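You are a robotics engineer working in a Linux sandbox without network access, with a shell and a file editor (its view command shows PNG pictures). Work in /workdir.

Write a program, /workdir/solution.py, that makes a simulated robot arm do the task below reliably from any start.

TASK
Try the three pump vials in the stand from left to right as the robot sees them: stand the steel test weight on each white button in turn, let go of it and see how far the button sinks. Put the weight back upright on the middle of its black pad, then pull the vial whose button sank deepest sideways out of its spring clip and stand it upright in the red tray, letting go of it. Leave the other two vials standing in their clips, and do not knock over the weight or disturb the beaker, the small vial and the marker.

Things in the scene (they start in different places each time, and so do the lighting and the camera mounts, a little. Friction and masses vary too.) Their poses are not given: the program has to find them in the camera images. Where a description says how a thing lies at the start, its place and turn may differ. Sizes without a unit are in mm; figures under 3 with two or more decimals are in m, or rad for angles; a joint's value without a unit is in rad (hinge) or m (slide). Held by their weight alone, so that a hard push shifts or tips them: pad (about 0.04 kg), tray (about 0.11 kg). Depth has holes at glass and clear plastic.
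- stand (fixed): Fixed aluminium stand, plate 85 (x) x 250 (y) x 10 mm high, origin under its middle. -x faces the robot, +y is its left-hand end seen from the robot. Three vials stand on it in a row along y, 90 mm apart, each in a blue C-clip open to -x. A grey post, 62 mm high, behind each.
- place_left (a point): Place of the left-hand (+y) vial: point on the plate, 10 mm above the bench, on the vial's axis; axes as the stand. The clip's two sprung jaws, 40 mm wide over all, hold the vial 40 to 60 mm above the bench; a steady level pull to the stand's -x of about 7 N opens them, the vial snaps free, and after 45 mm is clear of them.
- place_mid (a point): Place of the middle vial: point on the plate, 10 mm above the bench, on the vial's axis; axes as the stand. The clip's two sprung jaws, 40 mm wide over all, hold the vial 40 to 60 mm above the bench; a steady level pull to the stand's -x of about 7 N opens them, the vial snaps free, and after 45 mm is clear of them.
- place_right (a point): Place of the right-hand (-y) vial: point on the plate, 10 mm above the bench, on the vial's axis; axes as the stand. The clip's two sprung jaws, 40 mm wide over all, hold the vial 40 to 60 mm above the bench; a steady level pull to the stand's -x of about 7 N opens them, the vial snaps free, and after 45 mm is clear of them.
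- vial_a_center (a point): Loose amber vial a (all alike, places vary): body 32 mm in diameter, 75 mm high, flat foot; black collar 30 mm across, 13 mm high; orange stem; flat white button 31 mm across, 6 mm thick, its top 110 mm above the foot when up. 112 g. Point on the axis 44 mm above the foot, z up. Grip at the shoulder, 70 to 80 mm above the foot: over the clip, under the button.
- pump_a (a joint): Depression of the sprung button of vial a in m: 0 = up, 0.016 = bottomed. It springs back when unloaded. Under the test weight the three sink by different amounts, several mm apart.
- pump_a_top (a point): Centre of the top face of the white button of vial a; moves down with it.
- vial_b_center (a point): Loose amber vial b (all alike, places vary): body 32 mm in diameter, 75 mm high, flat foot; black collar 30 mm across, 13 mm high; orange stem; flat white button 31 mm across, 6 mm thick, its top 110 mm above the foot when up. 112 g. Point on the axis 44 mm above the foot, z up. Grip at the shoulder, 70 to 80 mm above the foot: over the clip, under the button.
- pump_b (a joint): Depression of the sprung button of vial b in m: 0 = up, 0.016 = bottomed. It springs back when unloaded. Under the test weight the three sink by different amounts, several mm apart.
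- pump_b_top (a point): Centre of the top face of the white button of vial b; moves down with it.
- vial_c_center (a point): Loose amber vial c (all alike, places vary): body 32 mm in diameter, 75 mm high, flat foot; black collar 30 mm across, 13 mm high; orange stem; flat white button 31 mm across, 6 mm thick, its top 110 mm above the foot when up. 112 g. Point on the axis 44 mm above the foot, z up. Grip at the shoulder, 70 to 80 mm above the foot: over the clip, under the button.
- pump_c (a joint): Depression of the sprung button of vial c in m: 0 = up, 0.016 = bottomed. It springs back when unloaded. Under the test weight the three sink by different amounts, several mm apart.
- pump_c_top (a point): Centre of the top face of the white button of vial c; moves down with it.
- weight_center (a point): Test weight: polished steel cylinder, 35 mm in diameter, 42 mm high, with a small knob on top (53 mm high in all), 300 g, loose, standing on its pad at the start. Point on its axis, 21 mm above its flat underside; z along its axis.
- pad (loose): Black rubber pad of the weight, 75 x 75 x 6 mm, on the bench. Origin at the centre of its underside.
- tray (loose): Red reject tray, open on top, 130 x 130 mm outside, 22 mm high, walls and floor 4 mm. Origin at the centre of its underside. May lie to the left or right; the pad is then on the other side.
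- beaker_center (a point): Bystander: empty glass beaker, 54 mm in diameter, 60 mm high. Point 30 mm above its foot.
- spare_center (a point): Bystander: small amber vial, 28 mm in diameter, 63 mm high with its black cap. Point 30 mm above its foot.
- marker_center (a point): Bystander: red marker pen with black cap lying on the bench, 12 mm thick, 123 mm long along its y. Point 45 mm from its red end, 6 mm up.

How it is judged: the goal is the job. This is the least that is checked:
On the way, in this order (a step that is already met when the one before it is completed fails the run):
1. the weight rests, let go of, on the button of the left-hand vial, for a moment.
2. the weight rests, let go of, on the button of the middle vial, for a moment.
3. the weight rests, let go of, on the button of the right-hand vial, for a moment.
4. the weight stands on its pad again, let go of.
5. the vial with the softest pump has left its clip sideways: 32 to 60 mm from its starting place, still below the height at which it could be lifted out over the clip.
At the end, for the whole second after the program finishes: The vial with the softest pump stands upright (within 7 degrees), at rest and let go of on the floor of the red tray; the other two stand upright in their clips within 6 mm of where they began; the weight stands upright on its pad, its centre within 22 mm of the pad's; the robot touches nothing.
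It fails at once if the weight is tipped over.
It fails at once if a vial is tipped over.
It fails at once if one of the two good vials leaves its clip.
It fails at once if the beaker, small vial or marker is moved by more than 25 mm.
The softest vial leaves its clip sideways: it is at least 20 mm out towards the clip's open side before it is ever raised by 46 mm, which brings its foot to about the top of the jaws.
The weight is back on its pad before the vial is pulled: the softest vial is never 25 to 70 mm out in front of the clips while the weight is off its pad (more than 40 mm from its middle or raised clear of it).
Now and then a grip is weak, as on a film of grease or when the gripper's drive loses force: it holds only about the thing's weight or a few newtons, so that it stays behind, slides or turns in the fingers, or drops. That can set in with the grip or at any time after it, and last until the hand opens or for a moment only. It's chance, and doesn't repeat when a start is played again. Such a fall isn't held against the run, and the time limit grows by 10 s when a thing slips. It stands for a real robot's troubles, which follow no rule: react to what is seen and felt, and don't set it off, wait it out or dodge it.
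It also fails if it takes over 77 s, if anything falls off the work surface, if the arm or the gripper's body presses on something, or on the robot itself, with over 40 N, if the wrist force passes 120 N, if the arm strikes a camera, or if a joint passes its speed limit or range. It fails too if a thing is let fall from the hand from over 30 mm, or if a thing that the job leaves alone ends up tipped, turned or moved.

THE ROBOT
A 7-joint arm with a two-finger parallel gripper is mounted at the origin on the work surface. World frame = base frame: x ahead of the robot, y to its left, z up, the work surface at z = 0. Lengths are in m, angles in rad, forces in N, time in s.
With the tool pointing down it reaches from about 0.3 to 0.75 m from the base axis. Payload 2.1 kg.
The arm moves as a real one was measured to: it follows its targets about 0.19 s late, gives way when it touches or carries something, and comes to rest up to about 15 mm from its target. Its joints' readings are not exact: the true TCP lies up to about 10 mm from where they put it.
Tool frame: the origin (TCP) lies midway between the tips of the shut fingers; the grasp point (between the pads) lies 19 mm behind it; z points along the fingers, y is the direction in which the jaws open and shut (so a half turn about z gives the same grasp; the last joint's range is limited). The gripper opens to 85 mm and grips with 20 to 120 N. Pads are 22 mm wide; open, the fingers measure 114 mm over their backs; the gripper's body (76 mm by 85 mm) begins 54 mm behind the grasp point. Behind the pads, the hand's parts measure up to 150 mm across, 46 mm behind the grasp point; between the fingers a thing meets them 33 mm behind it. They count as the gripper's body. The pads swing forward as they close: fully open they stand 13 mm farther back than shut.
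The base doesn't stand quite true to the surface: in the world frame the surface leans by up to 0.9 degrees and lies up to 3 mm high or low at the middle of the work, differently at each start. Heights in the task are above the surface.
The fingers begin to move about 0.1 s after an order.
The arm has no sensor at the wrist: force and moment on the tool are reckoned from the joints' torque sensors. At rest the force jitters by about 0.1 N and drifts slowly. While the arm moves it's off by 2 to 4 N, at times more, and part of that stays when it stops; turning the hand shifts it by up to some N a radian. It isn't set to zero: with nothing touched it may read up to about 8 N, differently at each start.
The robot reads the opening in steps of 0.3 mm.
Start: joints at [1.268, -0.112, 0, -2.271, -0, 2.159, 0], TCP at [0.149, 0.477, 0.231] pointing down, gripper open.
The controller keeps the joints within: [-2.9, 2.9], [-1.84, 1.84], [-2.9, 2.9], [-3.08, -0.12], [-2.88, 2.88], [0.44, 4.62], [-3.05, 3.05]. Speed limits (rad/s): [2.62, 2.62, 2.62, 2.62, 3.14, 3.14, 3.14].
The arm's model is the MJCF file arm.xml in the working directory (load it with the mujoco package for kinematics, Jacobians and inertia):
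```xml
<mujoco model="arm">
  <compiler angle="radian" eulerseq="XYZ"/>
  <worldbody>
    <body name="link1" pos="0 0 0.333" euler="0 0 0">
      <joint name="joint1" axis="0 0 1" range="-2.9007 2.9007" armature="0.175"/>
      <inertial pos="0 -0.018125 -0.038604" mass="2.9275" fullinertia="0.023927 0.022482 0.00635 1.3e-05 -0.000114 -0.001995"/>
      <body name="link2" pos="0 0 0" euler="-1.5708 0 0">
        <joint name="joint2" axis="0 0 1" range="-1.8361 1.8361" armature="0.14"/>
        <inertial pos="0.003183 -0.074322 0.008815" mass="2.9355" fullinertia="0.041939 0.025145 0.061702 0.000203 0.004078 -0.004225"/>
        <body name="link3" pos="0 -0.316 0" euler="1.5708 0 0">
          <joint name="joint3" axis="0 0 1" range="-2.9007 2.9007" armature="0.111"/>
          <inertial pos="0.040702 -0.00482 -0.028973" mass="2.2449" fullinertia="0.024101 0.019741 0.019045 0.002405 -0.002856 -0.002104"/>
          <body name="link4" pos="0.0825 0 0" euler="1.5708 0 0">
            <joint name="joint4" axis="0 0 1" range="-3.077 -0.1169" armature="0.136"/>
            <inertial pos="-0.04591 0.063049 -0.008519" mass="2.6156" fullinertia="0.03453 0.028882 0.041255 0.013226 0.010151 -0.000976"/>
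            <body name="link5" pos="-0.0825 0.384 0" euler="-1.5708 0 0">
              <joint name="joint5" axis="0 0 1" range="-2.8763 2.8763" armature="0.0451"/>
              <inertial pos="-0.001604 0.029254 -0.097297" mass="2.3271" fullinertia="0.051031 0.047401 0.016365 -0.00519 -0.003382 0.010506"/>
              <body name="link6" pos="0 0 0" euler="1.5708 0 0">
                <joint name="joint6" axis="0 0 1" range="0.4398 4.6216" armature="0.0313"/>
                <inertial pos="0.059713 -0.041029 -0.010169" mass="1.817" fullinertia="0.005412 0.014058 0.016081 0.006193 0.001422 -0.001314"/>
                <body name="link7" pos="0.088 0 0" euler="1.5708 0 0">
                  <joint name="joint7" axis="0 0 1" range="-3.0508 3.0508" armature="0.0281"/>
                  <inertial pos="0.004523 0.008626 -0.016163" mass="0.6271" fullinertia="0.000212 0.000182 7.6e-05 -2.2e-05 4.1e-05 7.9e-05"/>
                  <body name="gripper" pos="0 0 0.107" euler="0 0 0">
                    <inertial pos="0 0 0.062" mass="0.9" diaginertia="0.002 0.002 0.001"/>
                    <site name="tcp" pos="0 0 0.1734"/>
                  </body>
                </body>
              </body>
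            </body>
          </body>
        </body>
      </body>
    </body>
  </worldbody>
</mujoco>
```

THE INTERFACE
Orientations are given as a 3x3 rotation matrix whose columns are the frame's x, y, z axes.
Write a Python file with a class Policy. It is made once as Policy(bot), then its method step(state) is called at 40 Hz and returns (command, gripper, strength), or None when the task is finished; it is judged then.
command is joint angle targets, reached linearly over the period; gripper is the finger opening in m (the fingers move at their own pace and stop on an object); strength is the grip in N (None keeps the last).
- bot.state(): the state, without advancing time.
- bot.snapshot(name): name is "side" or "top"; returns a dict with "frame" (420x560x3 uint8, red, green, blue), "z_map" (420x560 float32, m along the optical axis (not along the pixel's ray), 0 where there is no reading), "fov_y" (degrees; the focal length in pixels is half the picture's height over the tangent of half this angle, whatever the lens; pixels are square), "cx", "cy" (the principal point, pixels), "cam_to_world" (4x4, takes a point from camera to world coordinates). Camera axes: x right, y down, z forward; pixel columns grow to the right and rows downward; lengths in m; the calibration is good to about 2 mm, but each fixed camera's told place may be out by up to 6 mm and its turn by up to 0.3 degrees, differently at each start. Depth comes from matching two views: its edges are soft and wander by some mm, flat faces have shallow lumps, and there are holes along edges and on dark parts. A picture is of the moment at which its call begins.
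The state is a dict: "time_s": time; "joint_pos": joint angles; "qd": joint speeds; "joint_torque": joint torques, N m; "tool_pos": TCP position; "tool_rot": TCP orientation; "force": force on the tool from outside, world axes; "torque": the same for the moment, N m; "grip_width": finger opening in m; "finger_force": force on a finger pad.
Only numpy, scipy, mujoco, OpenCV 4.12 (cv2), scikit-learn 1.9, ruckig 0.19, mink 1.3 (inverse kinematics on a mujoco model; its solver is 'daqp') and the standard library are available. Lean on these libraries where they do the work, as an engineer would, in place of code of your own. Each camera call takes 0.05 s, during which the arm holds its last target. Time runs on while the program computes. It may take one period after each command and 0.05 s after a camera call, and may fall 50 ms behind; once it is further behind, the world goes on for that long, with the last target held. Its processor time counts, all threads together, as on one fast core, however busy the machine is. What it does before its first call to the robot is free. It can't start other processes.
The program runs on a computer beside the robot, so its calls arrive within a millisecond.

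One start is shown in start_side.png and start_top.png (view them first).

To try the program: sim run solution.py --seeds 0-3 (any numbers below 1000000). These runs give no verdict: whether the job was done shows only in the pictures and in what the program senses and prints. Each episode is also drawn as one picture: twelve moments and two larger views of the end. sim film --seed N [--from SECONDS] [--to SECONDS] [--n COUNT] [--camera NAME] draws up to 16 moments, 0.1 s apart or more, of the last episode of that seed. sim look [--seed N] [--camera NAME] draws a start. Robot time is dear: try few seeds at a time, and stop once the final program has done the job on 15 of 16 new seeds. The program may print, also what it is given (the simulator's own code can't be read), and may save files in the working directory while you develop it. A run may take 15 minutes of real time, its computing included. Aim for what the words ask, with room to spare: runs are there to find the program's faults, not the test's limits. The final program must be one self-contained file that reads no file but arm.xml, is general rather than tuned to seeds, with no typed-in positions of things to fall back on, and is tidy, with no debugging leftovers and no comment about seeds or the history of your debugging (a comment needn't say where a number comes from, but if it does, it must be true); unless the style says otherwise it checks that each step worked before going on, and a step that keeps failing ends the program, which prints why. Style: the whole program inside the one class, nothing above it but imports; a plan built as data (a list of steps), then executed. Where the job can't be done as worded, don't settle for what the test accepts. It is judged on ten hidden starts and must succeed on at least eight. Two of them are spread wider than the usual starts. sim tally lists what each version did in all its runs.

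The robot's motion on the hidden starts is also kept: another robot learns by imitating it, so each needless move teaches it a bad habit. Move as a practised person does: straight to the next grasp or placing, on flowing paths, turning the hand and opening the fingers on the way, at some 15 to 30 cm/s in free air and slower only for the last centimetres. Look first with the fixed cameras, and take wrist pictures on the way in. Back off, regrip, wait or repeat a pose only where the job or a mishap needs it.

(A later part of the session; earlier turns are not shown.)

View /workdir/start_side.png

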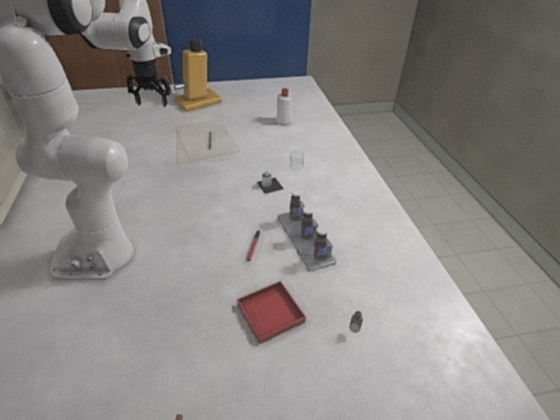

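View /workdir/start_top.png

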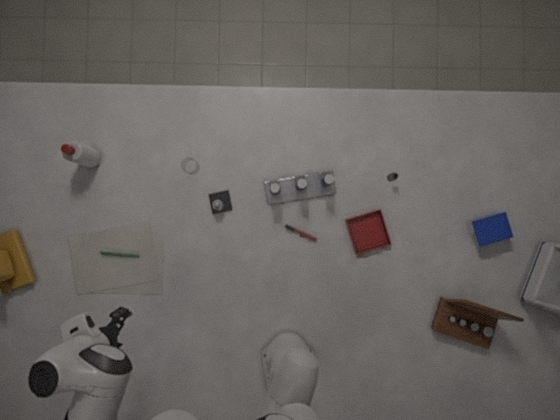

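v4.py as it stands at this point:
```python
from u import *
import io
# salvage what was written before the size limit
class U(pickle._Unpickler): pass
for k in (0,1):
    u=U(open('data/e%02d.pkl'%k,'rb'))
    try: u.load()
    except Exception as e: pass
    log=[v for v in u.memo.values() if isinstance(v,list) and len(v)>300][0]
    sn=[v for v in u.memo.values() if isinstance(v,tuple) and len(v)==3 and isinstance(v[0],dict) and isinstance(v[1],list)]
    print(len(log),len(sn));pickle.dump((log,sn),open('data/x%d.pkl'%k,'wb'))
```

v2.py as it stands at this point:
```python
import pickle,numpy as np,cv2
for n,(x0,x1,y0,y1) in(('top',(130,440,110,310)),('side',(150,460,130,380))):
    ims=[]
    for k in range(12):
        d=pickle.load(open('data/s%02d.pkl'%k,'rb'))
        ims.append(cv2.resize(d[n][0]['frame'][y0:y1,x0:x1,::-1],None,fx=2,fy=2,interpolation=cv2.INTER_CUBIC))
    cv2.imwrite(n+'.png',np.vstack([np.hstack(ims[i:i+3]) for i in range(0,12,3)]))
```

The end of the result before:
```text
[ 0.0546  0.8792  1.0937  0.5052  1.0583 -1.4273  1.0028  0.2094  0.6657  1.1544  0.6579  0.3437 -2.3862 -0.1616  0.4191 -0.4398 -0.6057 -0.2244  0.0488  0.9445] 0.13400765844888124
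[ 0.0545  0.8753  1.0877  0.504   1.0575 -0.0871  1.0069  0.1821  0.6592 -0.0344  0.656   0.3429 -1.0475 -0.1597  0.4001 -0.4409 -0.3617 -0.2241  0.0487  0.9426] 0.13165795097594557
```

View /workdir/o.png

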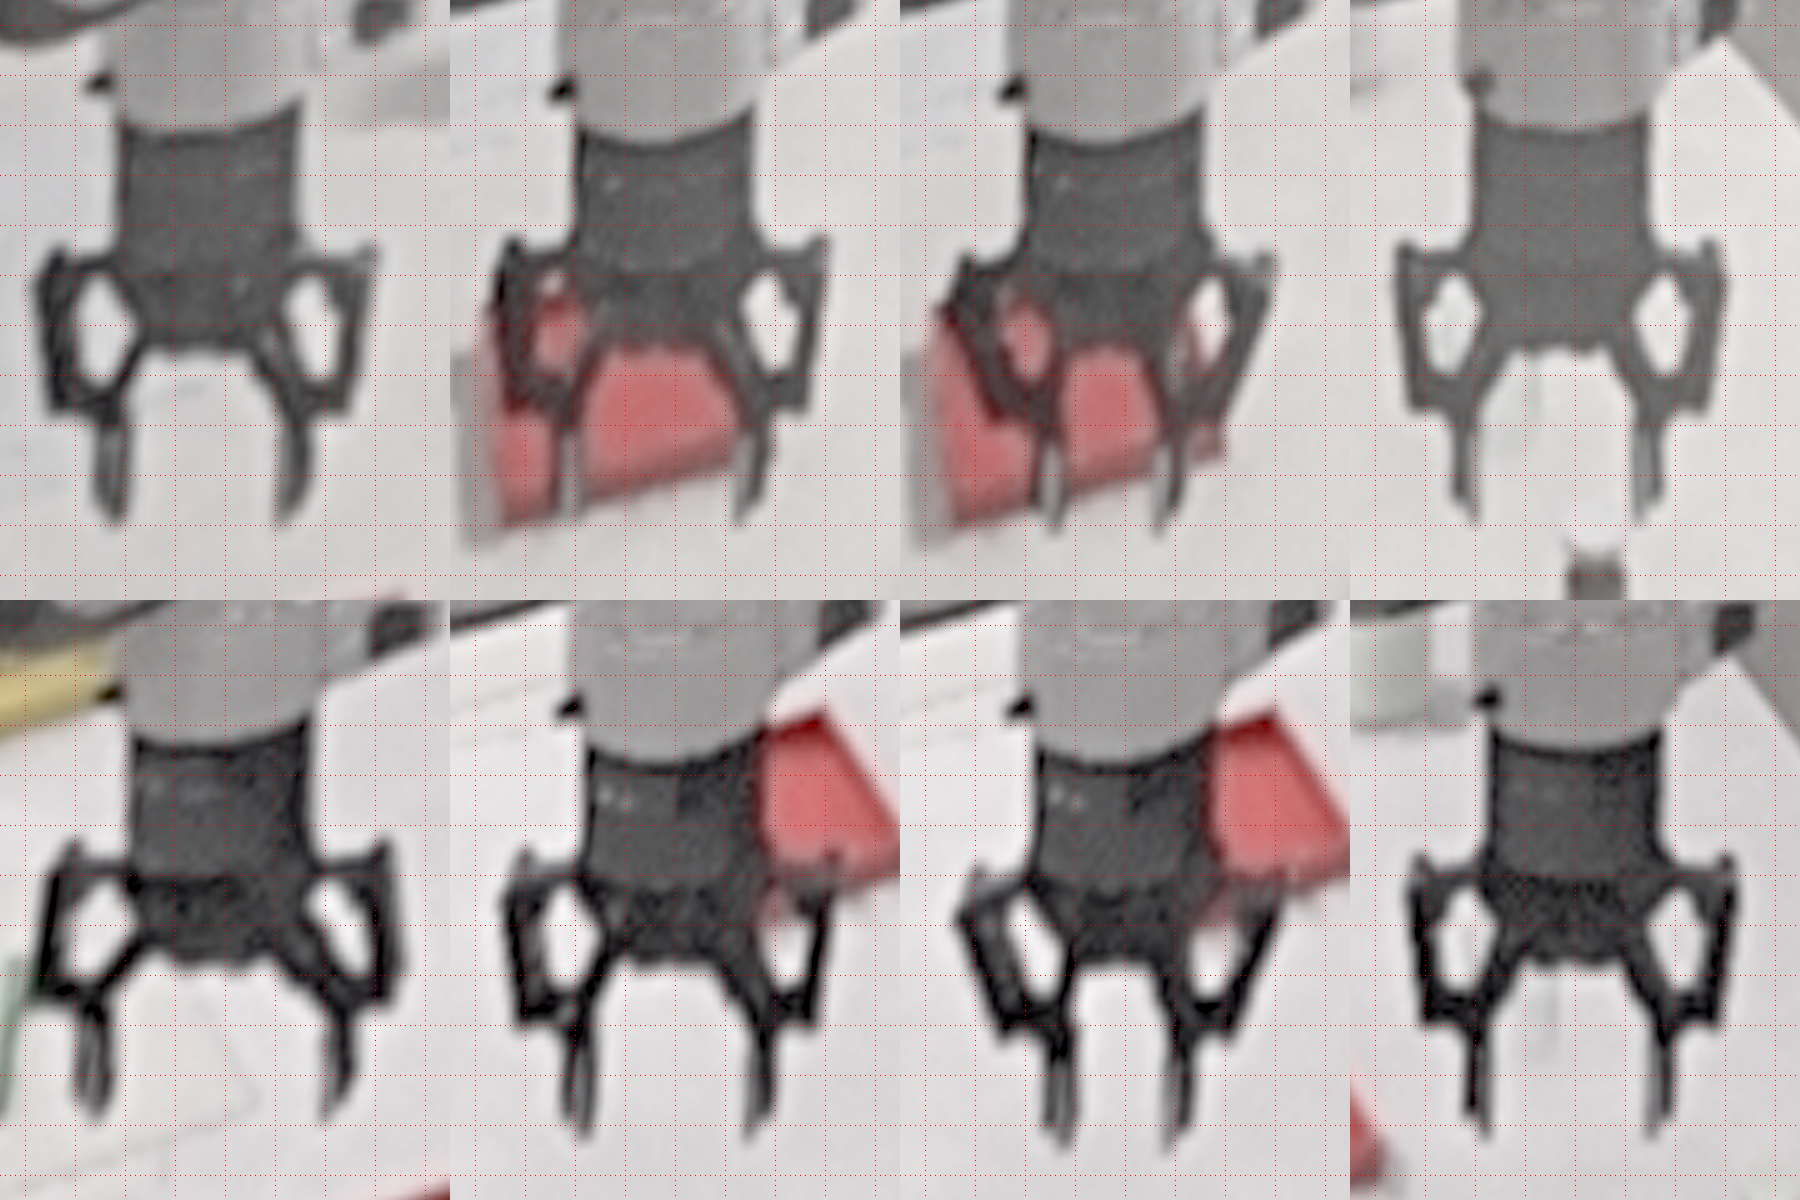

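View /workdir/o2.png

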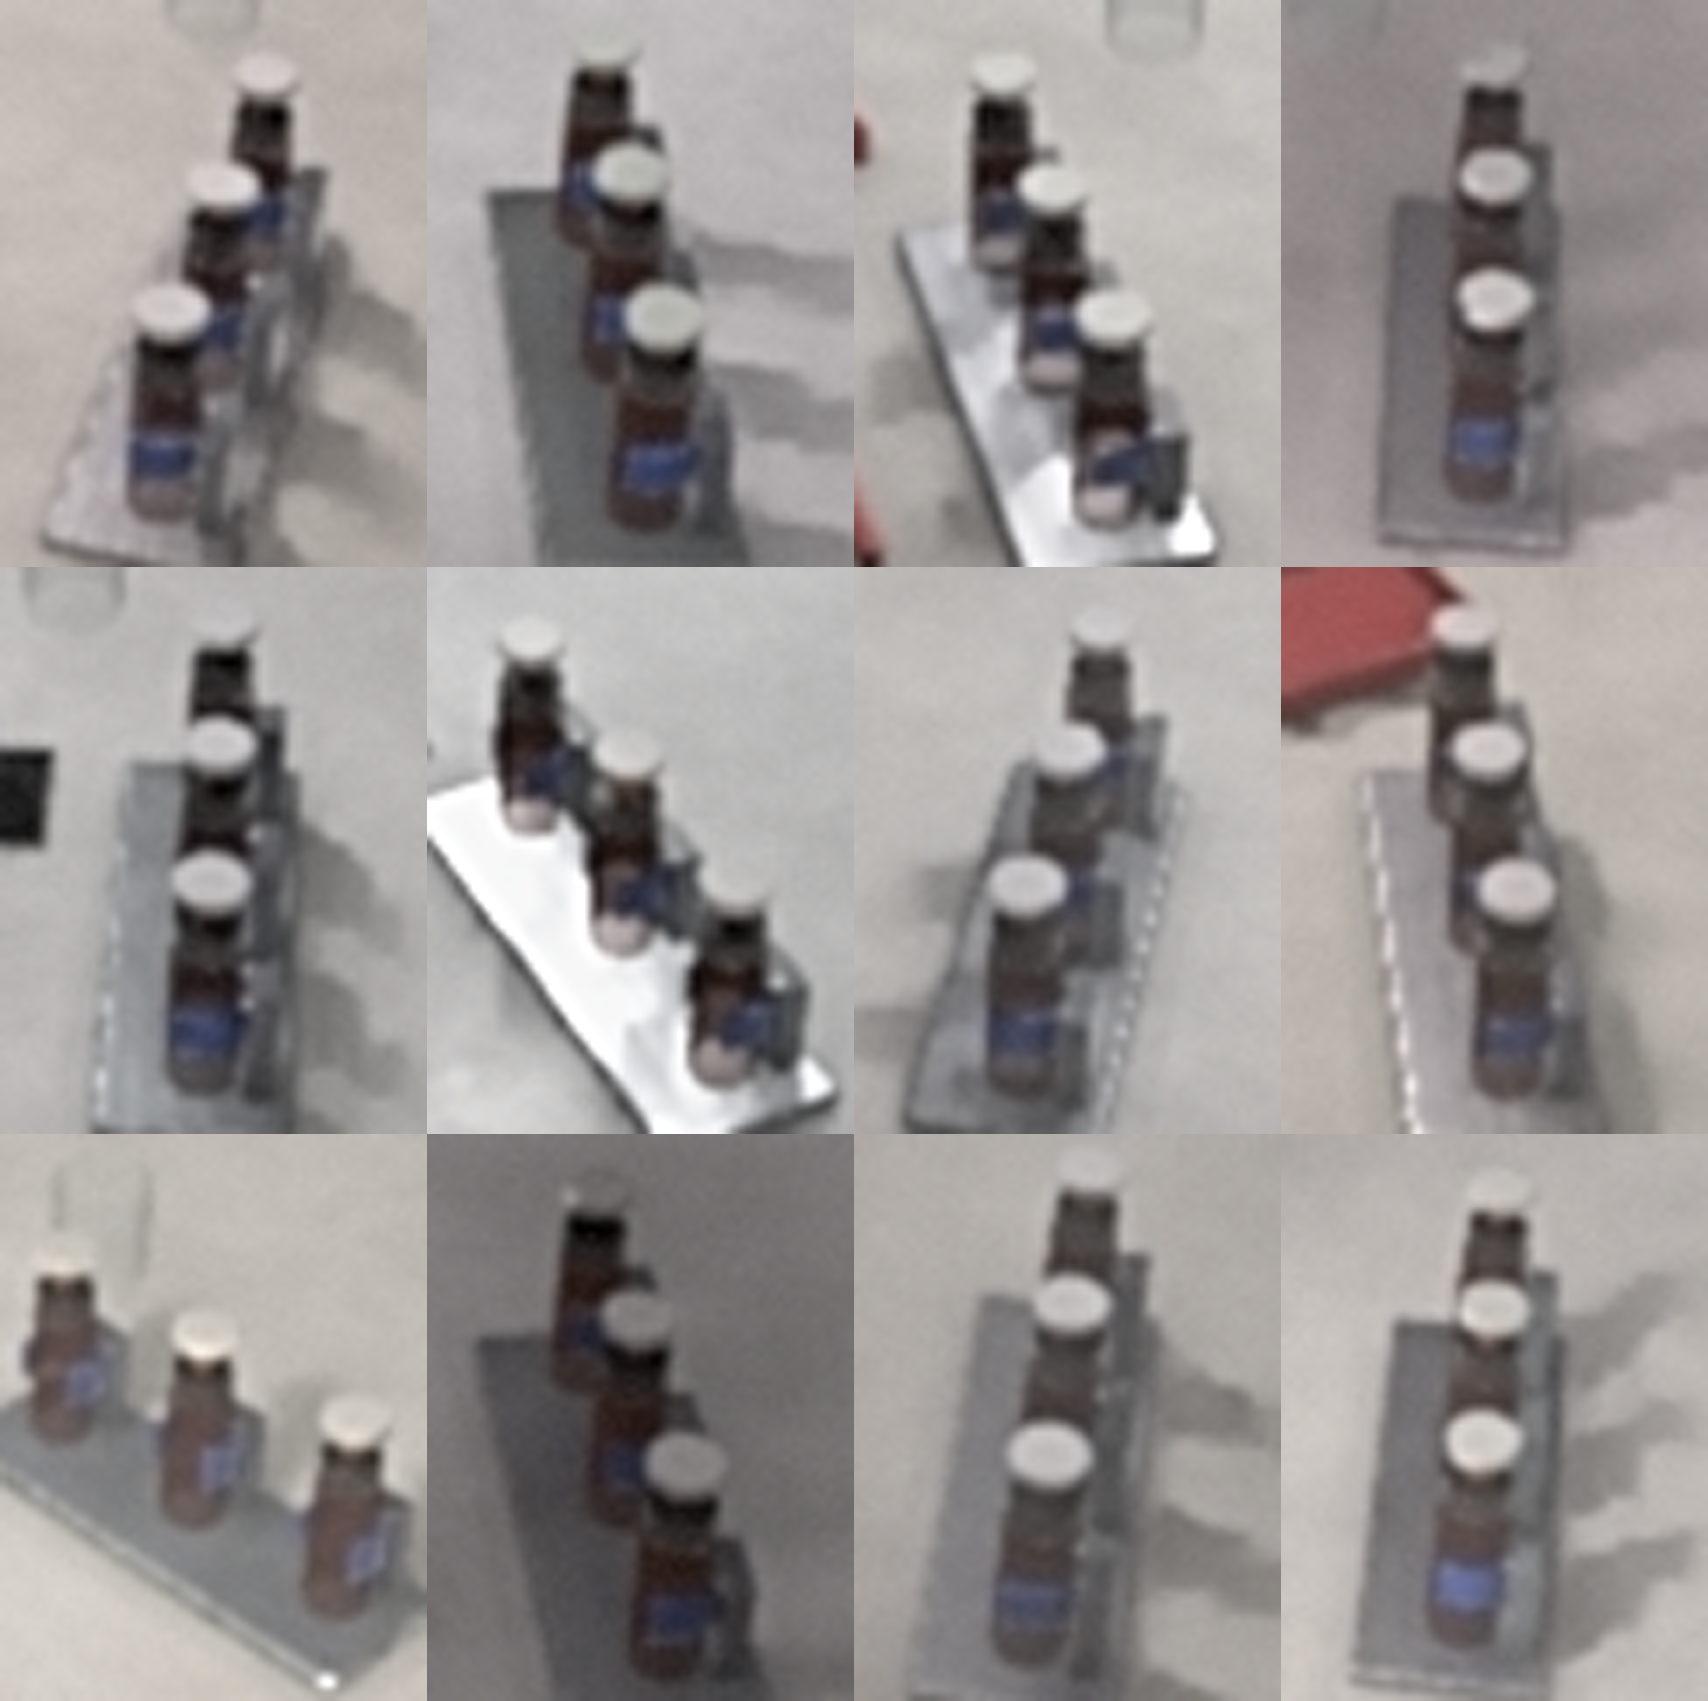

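```bash
cd /workdir; cat > per.py <<'E'
import itertools
import cv2
import numpy as np
from scipy import ndimage
from types import SimpleNamespace
class Per:
    UP = np.array([0.0, 0.0, 1.0])
    BUTTON_TOP=.120; PAD_TOP=.006
    def develop(self, shots):
        shot = shots[0]
        depths = np.array([s["z_map"] for s in shots])
        rgb = np.mean([s["frame"] for s in shots], axis=0, dtype=np.float32)
        return SimpleNamespace(
            rgb=rgb, grey=cv2.cvtColor(rgb, cv2.COLOR_RGB2GRAY),
            depth=depths.sum(0) / np.maximum((depths > 0).sum(0), 1),
            focal=rgb.shape[0] / 2 / np.tan(np.radians(shot["fov_y"]) / 2),
            centre=np.array([shot["cx"], shot["cy"]]),
            rot=shot["cam_to_world"][:3, :3], eye=shot["cam_to_world"][:3, 3])
    @staticmethod
    def project(view, points):
        local = (points - view.eye) @ view.rot
        return local[..., :2] / local[..., 2:] * view.focal + view.centre
    @staticmethod
    def rays(view, pixels):
        flat = (pixels - view.centre) / view.focal
        return flat @ view.rot[:, :2].T + view.rot[:, 2]
    def cloud(self, view):
        rows, cols = np.indices(view.depth.shape)
        return view.eye + self.rays(view, np.dstack([cols, rows])) * view.depth[..., None]
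    @staticmethod
    def in_reach(points):
        radius = np.hypot(points[..., 0], points[..., 1])
        return (points[..., 0] > 0.2) & (radius > 0.27) & (radius < 0.85) & (abs(points[..., 1]) < 0.55)
    def fit_bench(self, view):
        points = self.cloud(view)[::2, ::2]
        points = points[self.in_reach(points) & (abs(points[..., 2]) < 0.03)]
        rows = np.c_[points[:, :2], np.ones(len(points))]
        keep = np.ones(len(points), bool)
        for limit in (0.01, 0.007, 0.005, 0.005):
            bench = np.linalg.lstsq(rows[keep], points[keep, 2], rcond=None)[0]
            keep = abs(rows @ bench - points[:, 2]) < limit
        return bench
    @staticmethod
    def height(bench, points):
        return points[..., 2] - points[..., :2] @ bench[:2] - bench[2]
    def at_height(self, view, bench, pixels, height):
        rays = self.rays(view, np.asarray(pixels, float))
        depth = (height - self.height(bench, view.eye)) / (rays[..., 2] - rays[..., :2] @ bench[:2])
        return view.eye + rays * depth[..., None]
    @staticmethod
    def cylinder(radius, low, high):
        turn = np.linspace(0, 2 * np.pi, 24, endpoint=False)
        return np.array([(radius * np.cos(a), radius * np.sin(a), z) for z in (low, high) for a in turn])
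    def match(self, view, parts, reach, ground=1.0, dbg=None):
        fine = 8
        outlines = [self.project(view, points) for points, _ in parts]
        seen=np.vstack([o for o,(_,s) in zip(outlines,parts) if s is not None])
        low = np.floor(seen.min(0)).astype(int) - 4
        size = np.ceil(seen.max(0)).astype(int) + 5 - low
        shades = np.full(size[::-1] * fine, ground, np.float32)
        counted = np.ones_like(shades)
        for outline, (_, shade) in zip(outlines, parts):
            hull = cv2.convexHull(np.round(((outline - low + 0.5) * fine - 0.5)).astype(np.int32))
            cv2.fillConvexPoly(counted, hull, float(shade is not None))
            if shade is not None:
                cv2.fillConvexPoly(shades, hull, shade)
        shades, counted = (cv2.resize(a, tuple(size), interpolation=cv2.INTER_AREA) for a in (shades, counted))
        model = self.edges(cv2.GaussianBlur(shades, (0, 0), 0.6)) * counted[..., None]
        patch = cv2.getRectSubPix(view.grey, tuple(size + 2 * reach), tuple(low + (size - 1) / 2))
        picture = self.edges(patch)
        score = cv2.matchTemplate(picture, model, cv2.TM_CCORR)
        score = cv2.resize(score, None, fx=15, fy=15, interpolation=cv2.INTER_LANCZOS4)
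        _, best, _, peak = cv2.minMaxLoc(score)
        shift = (np.array(peak) + 0.5) / 15 - 0.5 - reach
        under = cv2.getRectSubPix(patch, tuple(size), tuple(shift + reach + (size - 1) / 2))
        power = (model ** 2).sum(2)
        found = self.edges(under)[power > 0.05 * power.max()]
        if dbg is not None:
            a=cv2.cvtColor(cv2.resize(np.clip(under/under.max()*255,0,255).astype(np.uint8),None,fx=6,fy=6,interpolation=cv2.INTER_CUBIC),cv2.COLOR_GRAY2BGR)
            b=cv2.resize(shades,None,fx=6,fy=6,interpolation=cv2.INTER_CUBIC);e=cv2.Canny((cv2.GaussianBlur(b,(0,0),2).clip(0,1.2)*200).astype(np.uint8),15,30)
            a[(e>0)&(cv2.resize(counted,None,fx=6,fy=6)>.5)]=(0,0,255);dbg.append(a)
        return shift, best / np.sqrt(power.sum() * (found ** 2).sum() + 1e-9)
    @staticmethod
    def edges(image):
        return np.dstack([cv2.Sobel(image, cv2.CV_32F, 1, 0), cv2.Sobel(image, cv2.CV_32F, 0, 1)])
    def vial_parts(self, foot, sink=0.0):
        return [(foot + self.cylinder(0.016, 0, 0.075), 0.3), (foot + self.cylinder(0.015, 0.075, 0.088), 0.2),
                (foot + self.cylinder(0.0155, 0.104 - sink, 0.110 - sink), 1.1)]
    def hand_parts(self, pos, rot, opening):
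        def link(a, b, radius, thickness):
            return np.array([(x, y + dy, z + dz) for x in (-thickness, thickness) for y, z in (a, b)
                             for dy, dz in ((radius, 0), (-radius, 0), (0, radius), (0, -radius))])
        out = opening / 2 - 0.005
        swing = np.array([out, np.sqrt(0.05715 ** 2 - out ** 2)])
        angle = 0.59 - np.arctan2(*swing)
        inner, outer = np.array([0.0132, 0.0717]), np.array([0.0306, 0.0657])
        elbow = outer + 0.0318 * np.array([np.cos(angle), np.sin(angle)])
        finger = [link(outer, elbow, 0.005, 0.009), link(elbow, outer + swing, 0.005, 0.009),
                  link(inner, inner + swing, 0.004, 0.017), link(inner + swing, outer + swing, 0.006, 0.012),
                  link(inner + swing + (-0.004, 0.004), inner + swing + (-0.004, 0.043), 0.004, 0.011)]
        dark = finger + [part * (1, -1, 1) for part in finger]
        dark += [self.cylinder(0.036, 0, 0.05), link((-0.024, 0.072), (0.024, 0.072), 0.012, 0.018)]
        flange = pos - 0.1734 * rot[:, 2]
        return [(flange + part @ rot.T, 0.2) for part in dark] + [(flange + self.cylinder(0.044, -0.02, 0) @ rot.T, 0.8),(flange + self.cylinder(0.06, -0.1, -.025) @ rot.T, None)]
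    def sight_hand(self, view, pos, rot, opening, dbg=None):
        shift, quality = self.match(view, self.hand_parts(pos, rot, opening), 7,dbg=dbg)
        mid = pos - 0.09 * rot[:, 2]
        ray = self.rays(view, self.project(view, mid) + shift)
        offset = view.eye + ray * ((mid - view.eye) @ view.rot[:, 2]) - mid
        front = view.eye - pos
        front -= (front @ rot[:, 2]) * rot[:, 2]
        front /= np.linalg.norm(front)
        across = np.cross(front, rot[:, 2])
        skin = np.array([pos + offset + (z - 0.1734) * rot[:, 2] + 0.0365 * (np.cos(a) * front + np.sin(a) * across)
                         for z in np.linspace(0.012, 0.045, 10) for a in np.linspace(-0.5, 0.5, 9)])
        cols, rows = np.round(self.project(view, skin)).astype(int).T
        depth = view.depth[rows, cols]
        gap = (depth - (skin - view.eye) @ view.rot[:, 2])[depth > 0]
        return offset + ray * np.median(gap), quality, np.median(gap), np.std(gap),len(gap)
    def blobs(self, mask, least):
        labels, _ = ndimage.label(mask)
        found = [np.c_[cols, rows] for rows, cols in ndimage.value_indices(labels, ignore_value=0).values()]
        return [pixels for pixels in found if len(pixels) >= least]
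    def find_square(self, view, bench, mask, height, side):
        best = None
        for pixels in self.blobs(mask, 100):
            points = self.at_height(view, bench, pixels, height)
            middle, sides, angle = cv2.minAreaRect(points[:, :2].astype(np.float32))
            misfit = abs(np.array(sides) - side).max()
            if misfit < 0.3 * side and self.in_reach(np.array(middle)) and (best is None or misfit < best[0]):
                best = misfit, np.array(middle), np.radians(angle)
        return best
    @staticmethod
    def on_bench(bench, xy, height):
        return np.array([xy[0], xy[1], xy[:2] @ bench[:2] + bench[2] + height])
def sheet(ims,n,name='o.png'):
    h=max(a.shape[0] for a in ims);w=max(a.shape[1] for a in ims);ims=[cv2.copyMakeBorder(a,0,h-a.shape[0],0,w-a.shape[1],0) for a in ims]
    while len(ims)%n: ims.append(ims[0]*0)
    cv2.imwrite(name,np.vstack([np.hstack(ims[i:i+n]) for i in range(0,len(ims),n)]))
E
cat > t1.py <<'E'
from per import *
import pickle,time
np.set_printoptions(precision=1,suppress=True,linewidth=170)
p=Per();D=[]
for k in (0,1):
    log,sn=pickle.load(open('data/x%d.pkl'%k,'rb'))
    for st,S,T in sn:
        o=[]
        for s in S[:2]:
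            t=time.process_time();v=p.develop([s]);r=p.sight_hand(v,st['tool_pos'],st['tool_rot'],st['grip_width'],D if s is S[0] else None);o.append(r[0]*1000)
        print(k,st['tool_pos']*1000,*o,'q %.2f gap %.1f sd %.1f n %d'%(r[1],r[2]*1e3,r[3]*1e3,r[4]),round(time.process_time()-t,3))
sheet(D,6)
D=[]
for k in range(12):
    d=pickle.load(open('data/s%02d.pkl'%k,'rb'));top=p.develop(d['top'][:2]);side=p.develop(d['side'][:2]);bt=p.fit_bench(top);bs=p.fit_bench(side)
    P=p.cloud(top);h=p.height(bt,P)
    c=[p.at_height(top,bt,b.mean(0),.12) for b in p.blobs((abs(h-.12)<.02)&p.in_reach(P),20) if len(b)<150]
    c=min(itertools.permutations(c,3),key=lambda t:abs(np.linalg.norm(t[0]-t[1])-.09)+np.linalg.norm(t[0]+t[2]-2*t[1])+(t[0][1]<t[2][1]))
    f=[];g=[];qs=[]
    for b in c:
        s,q=p.match(top,p.vial_parts(b-[0,0,.11]),3,.8,D);f.append(p.at_height(top,bt,p.project(top,b)+s,.12));qs.append(q)
    f=np.array(f);fs=[p.on_bench(bs,b,.01) for b in f]
    parts=[(a+p.cylinder(.03,0,.05),None) for a in fs]
    parts=[x for a in fs for x in p.vial_parts(a)]
    s,q=p.match(side,parts,6,1,D)
    for a in fs:
        b=a+[0,0,.11];s2,q2=p.match(side,[(p.at_height(side,bs,p.project(side,b)+s,.12)-[0,0,.11]+x,sh) for x,sh in ((p.cylinder(.015,.06,.088),.25),(p.cylinder(.0155,.104,.11),1.),(p.cylinder(.02,.04,.062),None),(p.cylinder(.0155,.104,.11),1.))],2,1)
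        g.append(p.at_height(side,bs,p.project(side,b)+s+s2,.12))
    g=np.array(g)
    sh=p.at_height(side,bs,p.project(side,fs[1]+[0,0,.11])+s,.12)-f[1]
    print(k,np.linalg.norm(np.diff(f,axis=0),axis=1)*1000,(f[0]+f[2]-2*f[1])[:2]*500,(f-c)[:,:2].ravel()*1000,np.array(qs)*100,'side',sh[:2]*1000,round(q,2),(g-f-sh)[:,:2].ravel()*1000)
sheet(D,12,'o2.png')
E
python t1.py
```

View /workdir/o.png

View /workdir/o2.png

```text
0 [149.5 477.6 232.1] [-3.4 -1.4 -8.3] [-3.4 -1.8 -8.1] q 0.77 gap 3.3 sd 4.6 n 74 0.008
0 [416.4 247.3 152.1] [-2.7 -1.8 -6.2] [-2.4  1.3 -7.9] q 0.90 gap 5.6 sd 5.3 n 75 0.006
0 [419.6 248.8 101.1] [-2.9 -0.4 -6.2] [-2.9 -0.1 -6.4] q 0.89 gap 3.5 sd 4.4 n 90 0.006
0 [426.5   0.6 117.8] [-0.9  1.8 -8.1] [-1.4 -0.7 -5.8] q 0.81 gap 3.0 sd 4.6 n 87 0.007
0 [426.5   0.6 117.8] [-1.   0.1 -5.7] [-1.   0.8 -6.2] q 0.83 gap 4.4 sd 5.3 n 88 0.006
0 [426.4   0.3 117.8] [-0.4  0.5  0.2] [-0.5 -0.1  0.7] q 0.82 gap -0.6 sd 14.0 n 78 0.005
0 [601.3   0.6 200. ] [-0.4  3.2 -7.2] [ 0.2  5.  -8.6] q 0.86 gap 9.3 sd 7.0 n 84 0.006
0 [597.    0.5 181.6] [-0.   5.  -8.5] [ 0.1  5.4 -9. ] q 0.87 gap 9.9 sd 5.1 n 89 0.006
1 [149.5 477.6 232.1] [-9.4  5.8 -6.4] [-9.6  6.9 -7.2] q 0.76 gap 8.1 sd 6.0 n 89 0.006
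1 [416.4 247.3 152.1] [-6.5  7.9 -5.7] [-6.6  6.5 -4.7] q 0.89 gap 6.8 sd 3.9 n 90 0.006
1 [419.5 248.7 101.1] [-6.7  8.7 -5. ] [-6.7  8.4 -4.8] q 0.92 gap 8.2 sd 4.6 n 90 0.006
1 [426.5   0.6 117.8] [-4.   9.6 -5.8] [-4.1  8.7 -5.1] q 0.70 gap 9.2 sd 3.8 n 90 0.006
1 [426.4   0.6 117.8] [-3.8  8.2 -3.2] [-3.9  7.3 -3.1] q 0.74 gap 6.8 sd 4.5 n 89 0.006
1 [426.4   0.3 117.7] [-3.6  7.2  2.8] [-3.6  6.8  3.1] q 0.75 gap 2.7 sd 8.5 n 88 0.006
1 [601.3   0.6 200. ] [-3.4 10.6 -5.8] [-3.8  9.5 -5.1] q 0.86 gap 9.7 sd 2.8 n 90 0.007
1 [597.    0.5 181.6] [-4.2  9.  -4.7] [-4.   9.1 -4.6] q 0.86 gap 9.1 sd 4.1 n 90 0.007
0 [89.7 89.6] [ 0.2 -0.1] [ 0.2  1.3  3.9  3.2  3.2 -0. ] [98.3 98.9 96.7] side [-6.8 -3.2] 0.87 [-1.6 -3.4  2.4  0.9  0.5 -1.8]
1 [89.8 90.3] [ 0.3 -0.3] [ 4.1 -0.1  2.3  2.2  1.8  0.6] [ 98.  105.8 105.3] side [ 7.5 -6.9] 0.88 [-0.1 -2.1  1.1 -0.3 -0.  -0.2]
2 [90.5 88.3] [0.4 1.1] [ 4.6  2.1  2.4  1.4  4.6 -2.3] [104.3 101.1 107.9] side [ 4.7 11.7] 0.93 [-1.9 -1.9 -2.1  2.6 -1.9 -0.7]
3 [89.3 89.9] [-0.1 -0.3] [1.1 1.8 1.6 0.9 4.4 0.9] [104.4 104.6 104.9] side [-2.7 -6. ] 0.9 [-0.5 -0.7 -1.7  0.3 -1.1  0.3]
4 [89.1 89.5] [ 0.3 -0.3] [ 5.5  0.2  5.1  1.   2.  -0. ] [ 99.4 106.4  99.9] side [-2.6 -2. ] 0.91 [-2.2 -1.6 -0.8  1.9  0.7  1. ]
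5 [88.8 89.8] [ 0.3 -0.4] [ 0.9 -0.6  2.2 -0.4  3.3  0.2] [102.7 101.6  93.8] side [4.3 6.4] 0.81 [-2.2 -3.3 -2.3  0.6 -2.5 -4.2]
6 [90.4 88.7] [0.9 0.5] [ 2.8  3.3  0.9 -0.8  4.8 -1.4] [ 92.5  99.9 107.5] side [-0.7  9.8] 0.88 [-1.4  0.1  2.2  1.1  0.8 -1.6]
7 [89. 89.] [ 0.4 -0.1] [4.5 1.9 0.2 0.9 3.7 0.1] [106.4 101.1 104. ] side [-10.1   6.1] 0.94 [-1.7  3.4  4.2  1.2  1.8 -1.9]
8 [89.6 90. ] [ 0.2 -0.1] [1.7 2.4 3.3 0.1 5.1 0.1] [104.2  88.4  97.1] side [-1.7 -5.2] 0.8 [ 0.2 -2.1 -0.3 -1.8 -0.9 -0.7]
9 [88.7 89.6] [ 0.5 -0.4] [4.3 1.6 2.4 0.2 2.8 0.7] [105.3 100.3 101.7] side [6.5 8.5] 0.9 [ 0.2 -1.6 -0.8 -0.8 -1.8 -1.1]
10 [89.3 89.4] [ 0.7 -0.3] [ 3.5  1.8  1.8 -1.3  4.   0.3] [102.8 106.2 102.2] side [-3.5  7.3] 0.88 [-0.4  0.2  1.   0.7  0.8 -0.4]
11 [89.4 89.4] [-0.1  0.1] [ 5.   1.1  2.7 -0.5  2.7 -0.5] [108.3 101.1 101.5] side [ 6.8 -0.6] 0.87 [ 0.1 -1.1 -1.5  1.3 -1.2  0.2]
```

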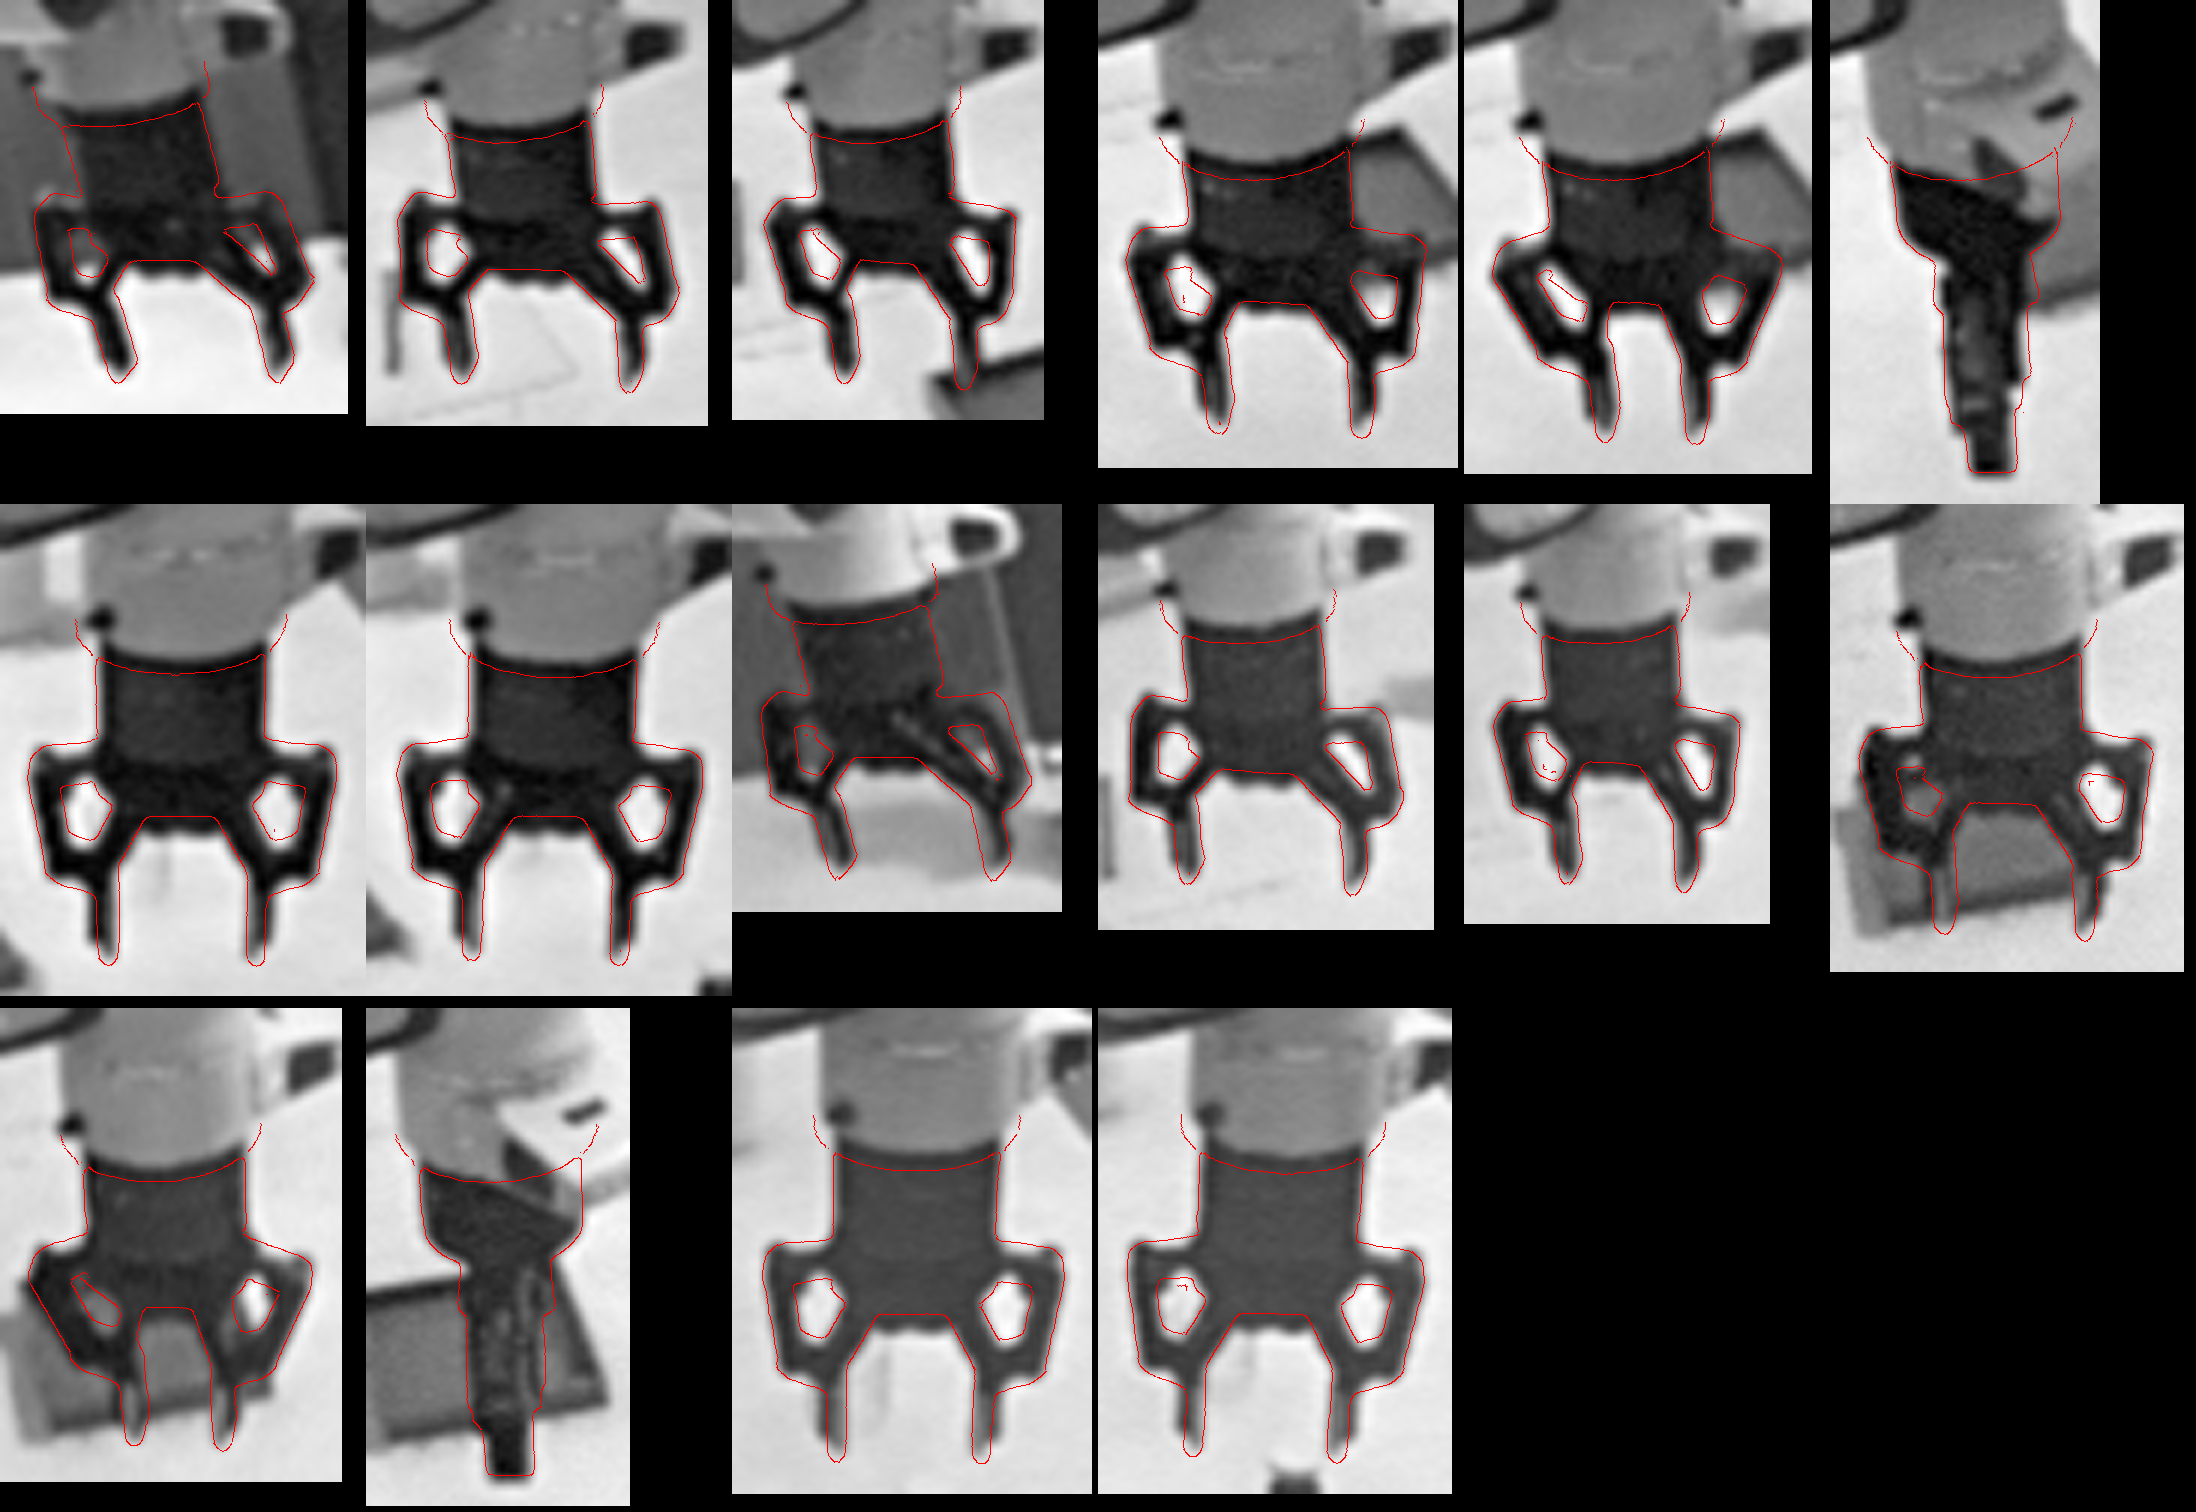

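```text
read_image /workdir/o2.png failed: ret.returncode=1, ret.stderr=b'convert: the picture is 4464x2040 pixels; each side may be at most 4096\n'
```

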